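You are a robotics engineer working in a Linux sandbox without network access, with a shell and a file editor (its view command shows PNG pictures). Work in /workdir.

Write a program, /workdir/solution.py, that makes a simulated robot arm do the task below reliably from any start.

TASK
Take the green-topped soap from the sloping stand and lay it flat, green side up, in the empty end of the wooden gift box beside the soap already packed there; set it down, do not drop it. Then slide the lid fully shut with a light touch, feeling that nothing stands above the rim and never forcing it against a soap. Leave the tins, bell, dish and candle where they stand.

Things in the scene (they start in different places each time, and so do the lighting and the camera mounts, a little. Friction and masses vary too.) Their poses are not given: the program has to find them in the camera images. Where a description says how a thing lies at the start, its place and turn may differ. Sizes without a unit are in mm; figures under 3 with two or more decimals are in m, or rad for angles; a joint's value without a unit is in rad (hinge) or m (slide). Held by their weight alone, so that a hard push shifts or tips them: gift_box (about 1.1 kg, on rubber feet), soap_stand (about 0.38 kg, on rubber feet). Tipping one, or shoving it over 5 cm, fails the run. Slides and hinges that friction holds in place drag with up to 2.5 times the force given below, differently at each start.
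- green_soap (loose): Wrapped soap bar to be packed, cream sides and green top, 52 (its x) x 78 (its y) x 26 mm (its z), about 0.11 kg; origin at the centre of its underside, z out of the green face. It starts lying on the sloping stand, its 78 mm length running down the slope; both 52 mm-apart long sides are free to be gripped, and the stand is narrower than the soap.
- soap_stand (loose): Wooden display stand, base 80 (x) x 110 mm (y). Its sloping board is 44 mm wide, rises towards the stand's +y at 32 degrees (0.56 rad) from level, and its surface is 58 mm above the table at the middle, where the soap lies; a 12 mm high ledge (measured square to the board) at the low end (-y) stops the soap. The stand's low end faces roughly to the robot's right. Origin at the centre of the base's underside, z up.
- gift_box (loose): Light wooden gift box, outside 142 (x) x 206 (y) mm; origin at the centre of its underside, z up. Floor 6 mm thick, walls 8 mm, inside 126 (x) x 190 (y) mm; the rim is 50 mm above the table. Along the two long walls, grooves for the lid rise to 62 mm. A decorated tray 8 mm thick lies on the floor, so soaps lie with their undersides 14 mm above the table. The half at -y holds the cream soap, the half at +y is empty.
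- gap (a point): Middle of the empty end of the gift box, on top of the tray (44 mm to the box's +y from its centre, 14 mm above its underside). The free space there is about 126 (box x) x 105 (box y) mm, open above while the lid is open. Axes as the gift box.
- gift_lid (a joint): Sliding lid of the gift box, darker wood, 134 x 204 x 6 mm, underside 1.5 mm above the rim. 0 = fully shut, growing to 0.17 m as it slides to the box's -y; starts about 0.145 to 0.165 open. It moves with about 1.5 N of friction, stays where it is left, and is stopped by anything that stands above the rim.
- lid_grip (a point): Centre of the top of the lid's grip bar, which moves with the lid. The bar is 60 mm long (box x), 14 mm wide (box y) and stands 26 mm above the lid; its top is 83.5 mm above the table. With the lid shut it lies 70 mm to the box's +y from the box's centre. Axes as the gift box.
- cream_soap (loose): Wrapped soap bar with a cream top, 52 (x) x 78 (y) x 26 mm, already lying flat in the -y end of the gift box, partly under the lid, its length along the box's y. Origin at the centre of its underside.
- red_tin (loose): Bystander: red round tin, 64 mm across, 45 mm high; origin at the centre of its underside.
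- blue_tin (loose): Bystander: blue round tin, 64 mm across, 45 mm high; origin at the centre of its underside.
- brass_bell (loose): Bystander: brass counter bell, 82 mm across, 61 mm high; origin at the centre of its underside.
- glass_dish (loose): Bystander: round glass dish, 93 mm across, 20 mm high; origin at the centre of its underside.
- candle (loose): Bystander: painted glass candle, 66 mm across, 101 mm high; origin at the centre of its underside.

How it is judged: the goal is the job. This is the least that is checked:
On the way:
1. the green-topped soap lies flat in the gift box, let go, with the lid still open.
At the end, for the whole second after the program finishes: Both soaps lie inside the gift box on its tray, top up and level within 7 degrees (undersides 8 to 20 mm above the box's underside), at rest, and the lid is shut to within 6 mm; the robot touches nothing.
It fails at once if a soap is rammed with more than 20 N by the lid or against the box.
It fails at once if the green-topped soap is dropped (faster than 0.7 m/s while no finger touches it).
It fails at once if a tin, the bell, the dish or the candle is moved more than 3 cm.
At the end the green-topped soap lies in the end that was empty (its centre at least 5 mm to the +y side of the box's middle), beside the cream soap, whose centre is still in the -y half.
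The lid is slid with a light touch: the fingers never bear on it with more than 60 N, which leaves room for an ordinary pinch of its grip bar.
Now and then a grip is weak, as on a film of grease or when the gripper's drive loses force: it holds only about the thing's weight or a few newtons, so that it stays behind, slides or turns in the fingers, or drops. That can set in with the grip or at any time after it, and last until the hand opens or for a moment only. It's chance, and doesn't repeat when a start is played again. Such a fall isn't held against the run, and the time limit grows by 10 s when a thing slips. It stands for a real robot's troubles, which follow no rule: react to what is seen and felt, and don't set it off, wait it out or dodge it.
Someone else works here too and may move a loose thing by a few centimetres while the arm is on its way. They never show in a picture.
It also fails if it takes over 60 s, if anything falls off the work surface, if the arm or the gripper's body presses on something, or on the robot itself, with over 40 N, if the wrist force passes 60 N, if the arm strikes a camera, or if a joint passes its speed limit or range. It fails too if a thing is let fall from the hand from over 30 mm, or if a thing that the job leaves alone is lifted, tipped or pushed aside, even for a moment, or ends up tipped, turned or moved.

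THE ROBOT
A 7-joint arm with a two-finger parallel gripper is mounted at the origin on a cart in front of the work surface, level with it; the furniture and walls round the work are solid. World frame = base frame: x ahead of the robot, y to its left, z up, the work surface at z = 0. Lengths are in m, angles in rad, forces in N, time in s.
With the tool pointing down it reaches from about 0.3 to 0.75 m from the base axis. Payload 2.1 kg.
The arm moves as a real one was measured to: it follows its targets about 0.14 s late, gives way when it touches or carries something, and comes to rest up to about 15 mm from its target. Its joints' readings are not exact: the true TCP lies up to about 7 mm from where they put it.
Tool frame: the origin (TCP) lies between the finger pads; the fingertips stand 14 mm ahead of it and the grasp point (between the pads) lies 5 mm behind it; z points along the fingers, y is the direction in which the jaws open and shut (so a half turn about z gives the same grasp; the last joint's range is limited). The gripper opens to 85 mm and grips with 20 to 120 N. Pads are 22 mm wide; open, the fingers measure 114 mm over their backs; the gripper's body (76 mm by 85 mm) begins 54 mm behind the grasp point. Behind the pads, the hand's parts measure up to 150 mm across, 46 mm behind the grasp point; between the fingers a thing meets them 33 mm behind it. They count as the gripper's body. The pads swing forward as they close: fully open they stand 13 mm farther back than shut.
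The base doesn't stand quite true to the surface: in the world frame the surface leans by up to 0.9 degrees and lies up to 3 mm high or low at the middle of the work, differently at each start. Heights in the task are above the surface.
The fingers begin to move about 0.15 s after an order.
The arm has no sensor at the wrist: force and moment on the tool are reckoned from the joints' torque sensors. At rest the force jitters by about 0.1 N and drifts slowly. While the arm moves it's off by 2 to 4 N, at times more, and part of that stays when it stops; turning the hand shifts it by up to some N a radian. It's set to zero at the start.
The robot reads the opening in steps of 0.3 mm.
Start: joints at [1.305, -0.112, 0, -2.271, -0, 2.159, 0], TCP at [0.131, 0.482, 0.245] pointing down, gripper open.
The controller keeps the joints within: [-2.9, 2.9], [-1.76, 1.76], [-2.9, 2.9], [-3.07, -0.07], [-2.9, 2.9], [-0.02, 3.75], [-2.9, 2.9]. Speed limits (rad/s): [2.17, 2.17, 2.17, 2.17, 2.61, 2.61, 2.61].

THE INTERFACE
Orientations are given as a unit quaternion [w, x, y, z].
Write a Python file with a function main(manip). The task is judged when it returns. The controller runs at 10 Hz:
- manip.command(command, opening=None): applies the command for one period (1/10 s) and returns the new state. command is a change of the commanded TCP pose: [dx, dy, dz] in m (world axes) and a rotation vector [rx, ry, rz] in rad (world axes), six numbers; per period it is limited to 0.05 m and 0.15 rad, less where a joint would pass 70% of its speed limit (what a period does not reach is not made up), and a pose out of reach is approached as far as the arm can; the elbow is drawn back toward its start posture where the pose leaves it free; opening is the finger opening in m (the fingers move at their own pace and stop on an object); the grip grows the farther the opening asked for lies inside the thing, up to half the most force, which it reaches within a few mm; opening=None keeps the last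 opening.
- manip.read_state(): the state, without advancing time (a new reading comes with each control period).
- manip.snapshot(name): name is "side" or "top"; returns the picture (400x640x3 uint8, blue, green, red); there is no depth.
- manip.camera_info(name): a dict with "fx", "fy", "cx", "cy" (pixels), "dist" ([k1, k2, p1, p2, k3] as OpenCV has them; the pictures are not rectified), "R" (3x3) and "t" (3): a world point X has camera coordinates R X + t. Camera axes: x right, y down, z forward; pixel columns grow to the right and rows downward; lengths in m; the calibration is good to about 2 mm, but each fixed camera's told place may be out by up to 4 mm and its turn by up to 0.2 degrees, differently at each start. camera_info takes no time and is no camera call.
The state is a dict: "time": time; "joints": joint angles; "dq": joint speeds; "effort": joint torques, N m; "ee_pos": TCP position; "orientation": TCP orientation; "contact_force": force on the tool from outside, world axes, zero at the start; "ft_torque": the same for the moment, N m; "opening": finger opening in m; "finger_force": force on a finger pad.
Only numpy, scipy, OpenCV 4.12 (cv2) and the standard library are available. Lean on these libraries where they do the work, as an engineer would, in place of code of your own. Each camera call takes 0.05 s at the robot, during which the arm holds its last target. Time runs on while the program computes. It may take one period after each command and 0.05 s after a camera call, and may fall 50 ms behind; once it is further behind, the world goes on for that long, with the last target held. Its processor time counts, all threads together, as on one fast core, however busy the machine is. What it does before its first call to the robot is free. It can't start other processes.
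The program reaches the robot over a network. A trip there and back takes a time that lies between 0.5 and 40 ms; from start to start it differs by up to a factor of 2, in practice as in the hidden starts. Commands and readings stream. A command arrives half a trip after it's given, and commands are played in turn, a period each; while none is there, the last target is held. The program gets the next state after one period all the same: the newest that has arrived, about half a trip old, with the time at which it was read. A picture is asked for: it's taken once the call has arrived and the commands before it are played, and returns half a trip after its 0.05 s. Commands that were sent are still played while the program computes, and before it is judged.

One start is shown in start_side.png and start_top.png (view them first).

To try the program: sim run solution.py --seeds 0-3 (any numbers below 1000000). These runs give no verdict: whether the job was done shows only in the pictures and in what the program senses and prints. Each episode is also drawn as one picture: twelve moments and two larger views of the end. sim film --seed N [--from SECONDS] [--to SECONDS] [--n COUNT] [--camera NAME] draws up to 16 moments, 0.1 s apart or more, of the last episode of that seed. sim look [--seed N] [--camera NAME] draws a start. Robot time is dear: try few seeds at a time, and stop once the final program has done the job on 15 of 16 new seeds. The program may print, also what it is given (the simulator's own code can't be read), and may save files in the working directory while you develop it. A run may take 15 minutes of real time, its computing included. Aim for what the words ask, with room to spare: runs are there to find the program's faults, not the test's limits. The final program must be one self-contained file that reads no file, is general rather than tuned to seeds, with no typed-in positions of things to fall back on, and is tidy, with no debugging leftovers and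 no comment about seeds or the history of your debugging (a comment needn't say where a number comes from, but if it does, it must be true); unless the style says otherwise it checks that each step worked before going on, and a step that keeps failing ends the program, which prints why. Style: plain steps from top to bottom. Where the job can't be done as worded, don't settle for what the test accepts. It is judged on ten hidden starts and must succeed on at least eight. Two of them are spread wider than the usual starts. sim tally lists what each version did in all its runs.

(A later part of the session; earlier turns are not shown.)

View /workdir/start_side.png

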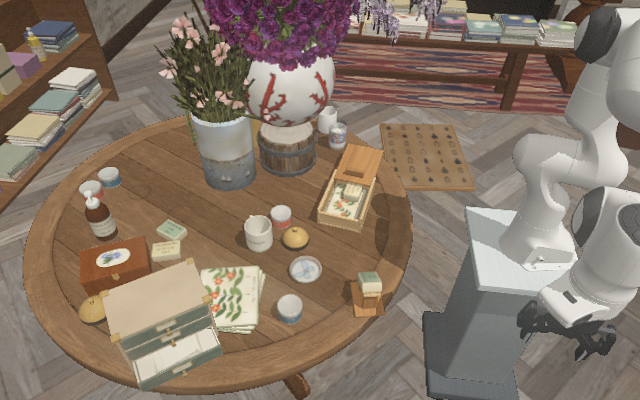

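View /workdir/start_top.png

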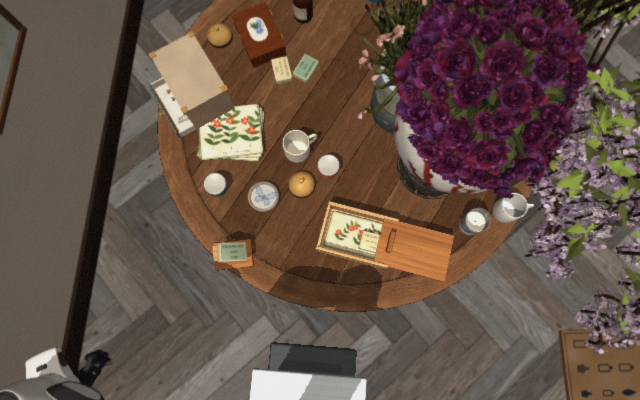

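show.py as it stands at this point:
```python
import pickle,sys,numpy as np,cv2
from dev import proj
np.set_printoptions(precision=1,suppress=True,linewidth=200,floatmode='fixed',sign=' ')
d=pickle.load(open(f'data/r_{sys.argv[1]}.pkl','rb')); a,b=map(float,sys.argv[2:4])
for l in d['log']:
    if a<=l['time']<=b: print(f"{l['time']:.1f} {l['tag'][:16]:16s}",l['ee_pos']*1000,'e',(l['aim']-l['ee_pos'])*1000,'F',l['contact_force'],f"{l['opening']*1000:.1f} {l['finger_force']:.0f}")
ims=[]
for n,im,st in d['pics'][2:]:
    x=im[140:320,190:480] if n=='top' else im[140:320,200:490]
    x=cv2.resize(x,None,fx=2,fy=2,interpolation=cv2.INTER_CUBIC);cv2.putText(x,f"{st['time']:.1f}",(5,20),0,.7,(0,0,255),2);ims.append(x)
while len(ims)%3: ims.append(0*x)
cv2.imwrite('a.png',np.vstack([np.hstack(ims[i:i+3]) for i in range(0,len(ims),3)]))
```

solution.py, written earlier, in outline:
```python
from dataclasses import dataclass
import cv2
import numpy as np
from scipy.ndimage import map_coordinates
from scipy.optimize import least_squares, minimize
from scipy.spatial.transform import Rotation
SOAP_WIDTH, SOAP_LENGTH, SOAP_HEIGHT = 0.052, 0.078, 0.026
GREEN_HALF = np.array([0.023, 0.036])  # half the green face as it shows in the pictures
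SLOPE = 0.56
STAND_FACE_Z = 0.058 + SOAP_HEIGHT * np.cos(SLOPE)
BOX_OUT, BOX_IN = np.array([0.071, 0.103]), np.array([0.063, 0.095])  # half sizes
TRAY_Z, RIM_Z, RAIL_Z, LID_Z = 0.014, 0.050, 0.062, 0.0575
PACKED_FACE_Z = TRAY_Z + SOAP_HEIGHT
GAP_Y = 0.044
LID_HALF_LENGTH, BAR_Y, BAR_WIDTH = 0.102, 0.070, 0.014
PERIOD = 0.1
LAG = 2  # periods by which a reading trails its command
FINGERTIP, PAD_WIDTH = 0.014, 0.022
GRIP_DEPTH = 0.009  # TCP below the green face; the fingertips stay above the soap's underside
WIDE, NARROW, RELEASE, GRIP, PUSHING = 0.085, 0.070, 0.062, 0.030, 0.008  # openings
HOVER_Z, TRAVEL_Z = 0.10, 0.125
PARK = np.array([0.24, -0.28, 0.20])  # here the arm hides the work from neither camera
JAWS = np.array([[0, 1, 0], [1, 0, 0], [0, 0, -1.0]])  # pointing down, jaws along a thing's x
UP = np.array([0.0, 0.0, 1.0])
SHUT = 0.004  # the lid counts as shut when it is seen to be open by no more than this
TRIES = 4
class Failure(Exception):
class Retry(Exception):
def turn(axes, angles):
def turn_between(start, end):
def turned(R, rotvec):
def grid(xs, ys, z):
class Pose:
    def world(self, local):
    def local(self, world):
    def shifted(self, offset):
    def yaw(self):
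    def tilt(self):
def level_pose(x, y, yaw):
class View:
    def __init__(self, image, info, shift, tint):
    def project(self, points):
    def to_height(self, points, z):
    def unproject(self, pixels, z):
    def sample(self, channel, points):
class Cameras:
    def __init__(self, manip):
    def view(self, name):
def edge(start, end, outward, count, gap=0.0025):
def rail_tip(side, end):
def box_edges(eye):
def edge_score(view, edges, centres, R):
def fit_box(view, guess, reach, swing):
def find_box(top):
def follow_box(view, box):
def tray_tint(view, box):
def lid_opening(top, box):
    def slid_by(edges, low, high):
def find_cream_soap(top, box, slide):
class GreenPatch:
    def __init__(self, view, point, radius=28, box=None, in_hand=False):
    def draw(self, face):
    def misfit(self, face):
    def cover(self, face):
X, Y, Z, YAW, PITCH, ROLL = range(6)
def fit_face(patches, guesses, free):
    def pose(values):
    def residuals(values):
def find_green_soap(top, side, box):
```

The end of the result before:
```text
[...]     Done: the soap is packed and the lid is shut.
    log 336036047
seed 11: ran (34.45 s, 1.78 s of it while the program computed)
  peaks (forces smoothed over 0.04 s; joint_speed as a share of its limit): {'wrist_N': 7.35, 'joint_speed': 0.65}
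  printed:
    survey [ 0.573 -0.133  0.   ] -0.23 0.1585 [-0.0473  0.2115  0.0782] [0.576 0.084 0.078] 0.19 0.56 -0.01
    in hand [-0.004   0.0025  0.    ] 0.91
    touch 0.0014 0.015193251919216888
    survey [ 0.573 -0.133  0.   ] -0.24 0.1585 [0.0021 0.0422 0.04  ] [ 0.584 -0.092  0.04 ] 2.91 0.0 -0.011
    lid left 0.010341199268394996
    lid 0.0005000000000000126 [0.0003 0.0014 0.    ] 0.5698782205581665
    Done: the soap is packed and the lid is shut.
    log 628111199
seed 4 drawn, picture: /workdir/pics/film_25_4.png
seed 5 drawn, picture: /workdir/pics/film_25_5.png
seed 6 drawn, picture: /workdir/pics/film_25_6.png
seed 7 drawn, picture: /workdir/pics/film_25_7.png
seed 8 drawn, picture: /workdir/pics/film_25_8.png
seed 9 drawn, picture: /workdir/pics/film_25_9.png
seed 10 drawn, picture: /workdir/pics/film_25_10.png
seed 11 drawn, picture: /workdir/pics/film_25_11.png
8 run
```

```bash
cd /workdir; python3 show.py 94019010 29 32 | head -26; python3 show.py 336036047 42.3 45 | head -22;  python3 show.py 81475169 30 32.5 | head -22
cat > t11.py <<'E'
import sys,pickle
from solution import *
g=lambda x:cv2.cvtColor(np.clip(x*255,0,255).astype(np.uint8),cv2.COLOR_GRAY2BGR)
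rows=[]
for k in sys.argv[1:]:
    d=pickle.load(open(f'data/r_{k}.pkl','rb')); P=d['pics']
    class M:
        i=0
        def snapshot(s,n): assert P[s.i][0]==n; s.i+=1; return P[s.i-1][1]
        def camera_info(s,n): return d['info'][n]
    m=M();c=Cameras(m); print(c.tint)
    j=[i for i,p in enumerate(P[:-1]) if p[0]=='top'][-1 if k!='205888477' else 2]; m.i=j; T,S=c.view('top'),c.view('side'); box=find_box(T); f=find_green_soap(T,S,box); row=[]
    for v,im in((T,P[j][1]),(S,P[j+1][1])):
        q=v.project(f.p).astype(int)-25; sl=np.s_[q[1]:q[1]+50,q[0]:q[0]+50]
        row+=[im[sl],g(v.pale[sl]/.3+.5),g(v.green[sl])]
    rows.append(np.hstack(row))
cv2.imwrite('b.png',cv2.resize(np.vstack(rows),None,fx=6,fy=6,interpolation=cv2.INTER_NEAREST))
E
python3 t11.py 205888477 331721851 628111199 81475169
```

View /workdir/b.png

```text
29.1 feel<slide_lid   [445.0 -60.6  82.8] e [  5.0  12.1   0.7] F [ 2.9 -2.1 -3.0] 7.9 2
29.2 feel<slide_lid   [445.4 -57.7  82.9] e [  5.2  12.1   0.6] F [ 2.4 -4.0 -3.3] 7.9 2
29.3 feel<slide_lid   [445.8 -54.8  83.0] e [  5.5  12.2   0.5] F [ 2.7 -4.4 -4.1] 7.9 2
29.4 feel<slide_lid   [446.2 -51.9  83.1] e [  5.7  12.2   0.4] F [ 2.7 -4.0 -3.4] 7.9 2
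29.5 feel<slide_lid   [446.5 -49.0  83.1] e [  6.0  12.2   0.4] F [ 1.8 -4.4 -3.3] 7.9 2
29.6 feel<slide_lid   [447.0 -46.2  83.3] e [  6.1  12.3   0.2] F [ 1.2 -4.6 -3.4] 7.9 2
29.7 feel<slide_lid   [447.5 -43.3  83.4] e [  6.3  12.4   0.1] F [ 1.4 -5.3 -4.3] 7.9 2
29.8 feel<slide_lid   [447.9 -40.4  83.5] e [ 6.5 12.4 -0.0] F [ 1.8 -4.3 -4.1] 7.9 2
29.9 feel<slide_lid   [448.5 -37.5  83.7] e [ 6.5 12.4 -0.2] F [ 2.3 -5.6 -3.3] 7.9 2
30.0 feel<slide_lid   [449.0 -34.7  83.9] e [ 6.7 12.6 -0.4] F [ 1.2 -5.3 -3.8] 7.9 2
30.1 feel<slide_lid   [449.1 -32.8  83.9] e [ 7.2 13.6 -0.4] F [ 0.7 -4.7 -3.0] 7.9 2
30.2 feel<slide_lid   [449.2 -30.9  83.9] e [ 7.7 14.7 -0.4] F [ 0.6 -4.7 -3.5] 7.9 2
30.3 feel<slide_lid   [449.4 -28.5  83.9] e [ 8.2 15.2 -0.4] F [ 1.5 -4.3 -5.1] 7.9 2
30.4 wait<feel        [449.5 -25.5  84.0] e [ 5.6  0.9 -0.5] F [ 1.3 -3.8 -5.7] 7.9 2
30.5 wait<feel        [449.6 -22.9  84.0] e [ 5.6 -1.7 -0.5] F [ 0.8 -3.4 -5.3] 7.9 2
30.6 move<slide_lid   [449.7 -21.6  84.0] e [ 5.3 -3.7 -0.5] F [ 0.5 -2.8 -5.1] 7.9 2
30.7 move<slide_lid   [449.7 -21.5  84.0] e [ 4.9 -5.8 -0.5] F [-0.1 -2.0 -4.4] 7.9 2
30.8 move<slide_lid   [449.8 -21.5  84.1] e [ 4.3 -8.2 -0.6] F [-0.8 -1.1 -3.6] 7.9 1
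30.9 move<slide_lid   [449.9 -21.6  84.2] e [  3.7 -10.0  -0.7] F [-1.1 -0.1 -2.6] 7.9 1
31.0 move<slide_lid   [451.3 -22.0  85.1] e [  2.1 -10.4  -1.6] F [-1.6 -0.1 -1.6] 7.9 0
31.1 move<rise        [453.6 -22.5  86.6] e [-0.1 -9.9  0.8] F [ 0.0  0.6 -1.7] 7.9 0
31.2 move<rise        [456.1 -23.1  88.3] e [-2.6 -9.3  9.5] F [ 0.1  0.5 -1.3] 7.9 0
31.3 move<rise        [458.2 -24.3  91.1] e [-4.8 -8.1 19.6] F [ 0.5  0.5 -2.0] 7.9 0
31.4 move<rise        [460.0 -26.2  97.5] e [-6.5 -6.2 23.5] F [ 0.4 -0.3 -1.8] 7.9 0
31.5 move<rise        [461.3 -28.2 107.5] e [-7.8 -4.2 17.5] F [ 0.2  0.2 -1.1] 7.9 0
31.6 move<park        [461.6 -29.7 117.7] e [-10.2  -5.1   8.1] F [ 0.8  0.4 -0.5] 7.9 0
42.4 feel<slide_lid   [ 515.9 -181.1   83.9] e [ 2.0 14.4 -0.4] F [ 1.7 -5.6 -3.1] 7.9 2
42.5 feel<slide_lid   [ 516.5 -178.1   84.0] e [ 2.0 14.3 -0.5] F [ 1.7 -5.4 -3.4] 7.9 2
42.5 feel<slide_lid   [ 516.9 -175.0   83.9] e [ 2.0 14.2 -0.4] F [ 2.1 -4.8 -1.7] 7.9 2
42.6 feel<slide_lid   [ 517.5 -172.0   84.0] e [ 2.0 14.2 -0.5] F [ 0.9 -5.0 -2.6] 7.9 2
42.8 feel<slide_lid   [ 518.0 -168.9   84.0] e [ 2.0 14.1 -0.5] F [ 0.0 -5.9 -3.3] 7.9 2
42.9 feel<slide_lid   [ 518.6 -165.9   84.0] e [ 2.0 14.0 -0.5] F [ 0.9 -5.8 -2.5] 7.9 2
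43.0 feel<slide_lid   [ 519.1 -162.8   84.0] e [ 2.0 13.9 -0.5] F [ 1.0 -5.0 -2.1] 7.9 2
43.0 feel<slide_lid   [ 519.6 -159.7   84.0] e [ 2.0 13.7 -0.5] F [ 1.2 -5.1 -1.7] 7.9 2
43.1 feel<slide_lid   [ 520.1 -156.7   84.0] e [ 2.0 13.7 -0.5] F [ 1.4 -5.2 -2.1] 7.9 2
43.2 feel<slide_lid   [ 520.7 -153.6   84.0] e [ 2.0 13.5 -0.5] F [ 1.9 -5.9 -2.6] 7.9 2
43.4 feel<slide_lid   [ 520.8 -151.4   84.0] e [ 2.4 14.2 -0.5] F [ 1.6 -7.0 -3.0] 7.9 2
43.5 feel<slide_lid   [ 520.6 -149.9   84.0] e [ 3.1 15.7 -0.5] F [ 0.1 -6.7 -2.4] 7.9 3
43.5 feel<slide_lid   [ 520.5 -147.9   84.0] e [ 3.7 16.7 -0.5] F [ 0.4 -7.9 -1.6] 7.9 3
43.6 feel<slide_lid   [ 520.4 -145.8   84.1] e [ 1.1 -0.3 -0.6] F [ 0.7 -5.6 -2.6] 7.9 2
43.8 move<slide_lid   [ 520.1 -145.9   84.3] e [ 1.3 -0.9 -0.8] F [ 1.1 -1.4 -1.0] 7.9 0
43.9 move<slide_lid   [ 519.6 -145.7   84.5] e [ 1.5 -3.1 -1.0] F [ 1.2 -1.6 -1.1] 7.9 0
44.0 move<slide_lid   [ 519.2 -145.6   84.7] e [ 1.4 -5.6 -1.2] F [ 1.1 -2.2 -1.6] 7.9 0
44.0 move<slide_lid   [ 519.2 -145.7   84.7] e [ 1.1 -7.5 -1.2] F [ 1.0 -1.6 -1.1] 7.9 0
44.1 move<slide_lid   [ 519.0 -146.3   84.7] e [ 1.2 -7.7 -1.2] F [ 0.7 -1.2 -0.6] 7.9 0
44.2 move<rise        [ 518.7 -147.3   84.7] e [ 1.5 -6.7  2.7] F [ 0.4 -1.4 -0.0] 7.9 0
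44.4 move<rise        [ 518.9 -148.3   85.7] e [ 1.3 -5.7 12.2] F [-0.2 -0.4 -1.6] 7.9 0
44.5 move<rise        [ 520.0 -149.5   89.8] e [ 0.2 -4.5 20.8] F [ 0.3 -0.4 -2.0] 7.9 0
30.1 feel<slide_lid   [ 461.1 -151.1   83.6] e [-2.3 15.0 -0.1] F [ 2.3 -2.0 -2.5] 7.9 1
30.2 feel<slide_lid   [ 460.7 -148.1   83.7] e [-2.3 15.0 -0.2] F [ 2.4 -2.1 -2.0] 7.9 1
30.3 feel<slide_lid   [ 460.2 -145.2   83.7] e [-2.2 15.0 -0.2] F [ 2.2 -2.2 -2.9] 7.9 1
30.4 feel<slide_lid   [ 459.7 -142.2   83.7] e [-2.2 15.0 -0.2] F [ 2.1 -2.2 -2.8] 7.9 1
30.5 feel<slide_lid   [ 459.4 -139.2   83.7] e [-2.2 14.9 -0.2] F [ 2.0 -2.9 -3.2] 7.9 1
30.6 feel<slide_lid   [ 458.9 -136.2   83.7] e [-2.2 14.9 -0.2] F [ 2.5 -3.3 -3.1] 7.9 1
30.7 feel<slide_lid   [ 458.5 -133.2   83.7] e [-2.2 14.9 -0.2] F [ 1.3 -2.3 -2.0] 7.9 1
30.8 feel<slide_lid   [ 458.0 -130.8   83.6] e [-2.2 15.5 -0.1] F [ 2.3 -4.5 -1.9] 7.9 3
30.9 feel<slide_lid   [ 457.6 -129.9   83.7] e [-2.2 17.6 -0.2] F [ 2.4 -4.9 -2.4] 7.9 3
31.0 feel<slide_lid   [ 457.1 -128.7   83.7] e [-2.1 19.4 -0.2] F [ 2.4 -4.3 -3.6] 7.9 3
31.1 feel<slide_lid   [ 456.6 -127.3   83.7] e [ 0.8  0.7 -0.2] F [ 1.6 -3.7 -3.3] 7.9 2
31.2 move<slide_lid   [ 456.4 -128.0   83.8] e [ 1.1  0.6 -0.3] F [-0.5  0.5 -0.4] 7.9 0
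31.3 move<slide_lid   [ 456.5 -128.3   84.0] e [ 1.4 -1.1 -0.5] F [-0.6  1.1 -0.7] 7.9 0
31.4 move<slide_lid   [ 456.5 -128.1   84.1] e [ 1.7 -3.8 -0.6] F [-1.0  0.9 -0.5] 7.9 0
31.5 move<slide_lid   [ 456.4 -128.6   84.1] e [ 2.1 -5.2 -0.6] F [-1.3  1.5  0.1] 7.9 0
31.6 move<slide_lid   [ 455.9 -130.3   84.1] e [ 2.7 -4.3 -0.6] F [-0.9  0.4 -0.3] 7.9 0
31.7 move<rise        [ 455.4 -131.9   84.1] e [ 3.2 -2.7  3.4] F [-0.5  1.4 -1.0] 7.9 0
31.8 move<rise        [ 454.8 -132.6   84.7] e [ 3.8 -2.0 13.1] F [-0.8  1.0 -1.9] 7.9 0
31.9 move<rise        [ 454.5 -132.4   88.4] e [ 4.1 -2.2 22.2] F [-0.6  1.2 -1.8] 7.9 0
32.0 move<rise        [ 455.6 -132.5   97.1] e [ 3.0 -2.1 23.9] F [-0.2 -0.4 -3.0] 7.9 0
32.1 move<rise        [ 457.2 -133.1  109.2] e [ 1.4 -1.5 15.8] F [ 0.0  0.5 -1.8] 7.9 0
32.2 move<park        [ 458.1 -133.8  120.2] e [-1.6 -2.2  5.5] F [-0.8  1.4 -1.4] 7.9 0
Traceback (most recent call last):
  File "/workdir/t11.py", line 6, in <module>
    d=pickle.load(open(f'data/r_{k}.pkl','rb')); P=d['pics']
                  ~~~~^^^^^^^^^^^^^^^^^^^^^^^^
FileNotFoundError: [Errno 2] No such file or directory: 'data/r_205888477.pkl'
```

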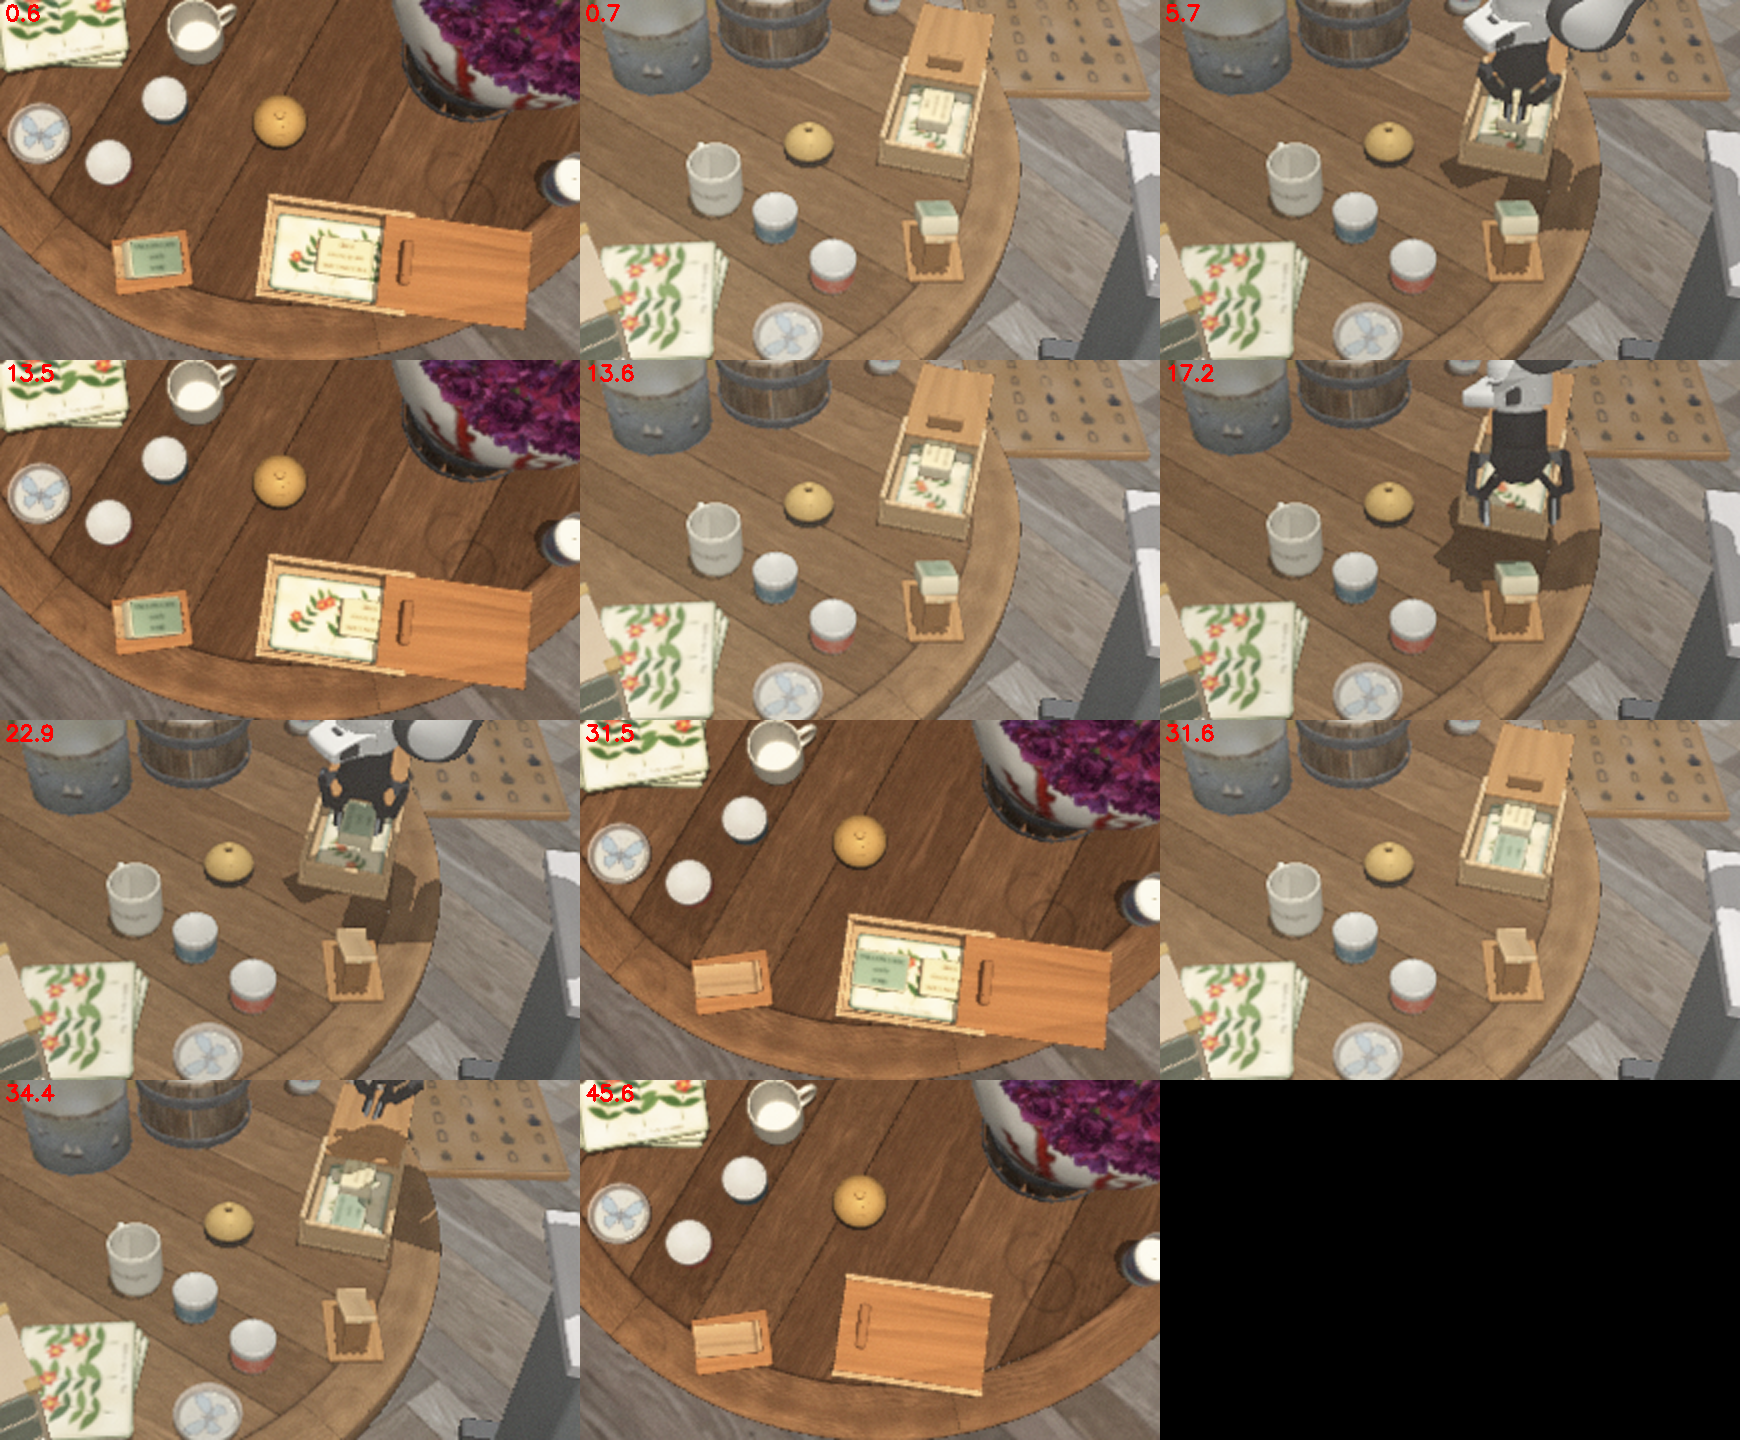

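```bash
cd /workdir; sed -i "s/    log, pics = \[\], \[\]/    log, pics, info = [], [], {n: manip.camera_info(n) for n in ('top', 'side')}/; s/info={n: manip.camera_info(n) for n in ('top', 'side')}), open/info=info), open/" rec.txt
python3 - <<'E'
import pickle,glob,numpy as np
np.set_printoptions(precision=1,suppress=True,linewidth=220)
for f in sorted(glob.glob('data/r_*.pkl')):
    L=[l for l in pickle.load(open(f,'rb'))['log'] if l['tag']=='feel<slide_lid']
    A=np.array([l['aim'] for l in L]);P=np.array([l['ee_pos'] for l in L]); m=np.r_[False,abs(np.diff(A[:,2]))<1e-6]&(A[:,2]<.09); A=A[m][:-1];P=P[m][:-1]
    d=A[-2]-A[5];d/=np.linalg.norm(d); g=(P-A[0])@d*1000; lag=6-(g[2:]-g[:-2]); k=np.argmax(g[2:]>31)
    print(f[7:-4],'start',lag[2:k+2],'mid max %.1f'%lag[k:-6].max(),'end',lag[-6:])
E
python3 t11.py 331721851 628111199 81475169 94019010 648567167
```

View /workdir/b.png

```text
331721851 start [ 1.3  2.2  4.5  5.9  5.1  3.   0.4 -1.1 -1.4 -1.1 -0.8 -0.6 -0.3] mid max 0.1 end [ 0.   0.  -0.  -0.   1.   2.9]
336036047 start [ 1.6  3.3  5.3  5.8  5.1  2.9  0.4 -0.9 -1.  -0.8 -0.4 -0.1 -0.  -0.1] mid max 0.1 end [-0.2 -0.2 -0.2  0.6  2.3  2.7]
569310152 start [ 1.2  1.9  4.1  5.7  3.8  1.1 -0.6 -1.  -0.9 -0.5 -0.1 -0.1 -0.1] mid max 0.1 end [-0.1 -0.1 -0.1 -0.2  1.1  3.3]
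628111199 start [ 0.9  0.9  0.6  2.3  4.3  3.2  0.5 -1.2 -1.7 -1.4 -0.9 -0.4] mid max 0.1 end [0.1 0.1 0.1 0.1 2.5 5.2]
648567167 start [ 1.1  1.6  3.7  5.2  3.5  0.8 -1.1 -1.6 -1.3 -0.8 -0.5 -0.4] mid max 0.1 end [-0.1  0.   0.   0.2  3.   5.8]
812966201 start [-1.3 -1.1 -0.1  1.9  2.5  1.  -0.2 -0.7 -0.5 -0.2 -0. ] mid max 0.1 end [0.  0.1 0.2 0.1 0.1 0.2]
81475169 start [ 1.9  3.3  5.   5.3  4.3  2.1  0.4 -0.2 -0.2 -0.1 -0.2 -0.3 -0.4 -0.4] mid max 0.0 end [-0.1 -0.1 -0.   0.5  2.6  3.8]
932879871 start [ 1.4  2.4  4.5  5.5  4.2  2.3  1.2  0.5 -0.2 -0.4 -0.5 -0.3 -0.2 -0.2] mid max 0.0 end [ 0.  -0.1 -0.   0.3  2.4  4.3]
9332605 start [ 1.   0.7  0.4  2.6  5.1  3.9  1.5 -0.3 -1.  -0.8 -0.4 -0.2] mid max 0.2 end [-0.1 -0.1 -0.1 -0.1  0.3  2.3]
94019010 start [ 2.3  3.5  3.5  3.   3.   3.   2.1  1.   0.2 -0.3 -0.4 -0.3 -0.3 -0.2] mid max 0.2 end [0.2 0.2 0.1 0.2 1.3 2.3]
97070937 start [ 3.8  5.9  5.8  4.7  2.6  0.4 -0.8 -0.8 -0.3  0.2  0.3  0.1 -0.1 -0.2] mid max 0.1 end [-0.2 -0.2 -0.2 -0.2 -0.3  0.5]
{'top': np.float32(-0.029605908), 'side': np.float32(-0.027567418)}
{'top': np.float32(-0.058232665), 'side': np.float32(-0.04250081)}
{'top': np.float32(-0.03338651), 'side': np.float32(-0.039242156)}
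{'top': np.float32(-0.030243007), 'side': np.float32(-0.021565024)}
{'top': np.float32(-0.034561), 'side': np.float32(-0.03699026)}
```

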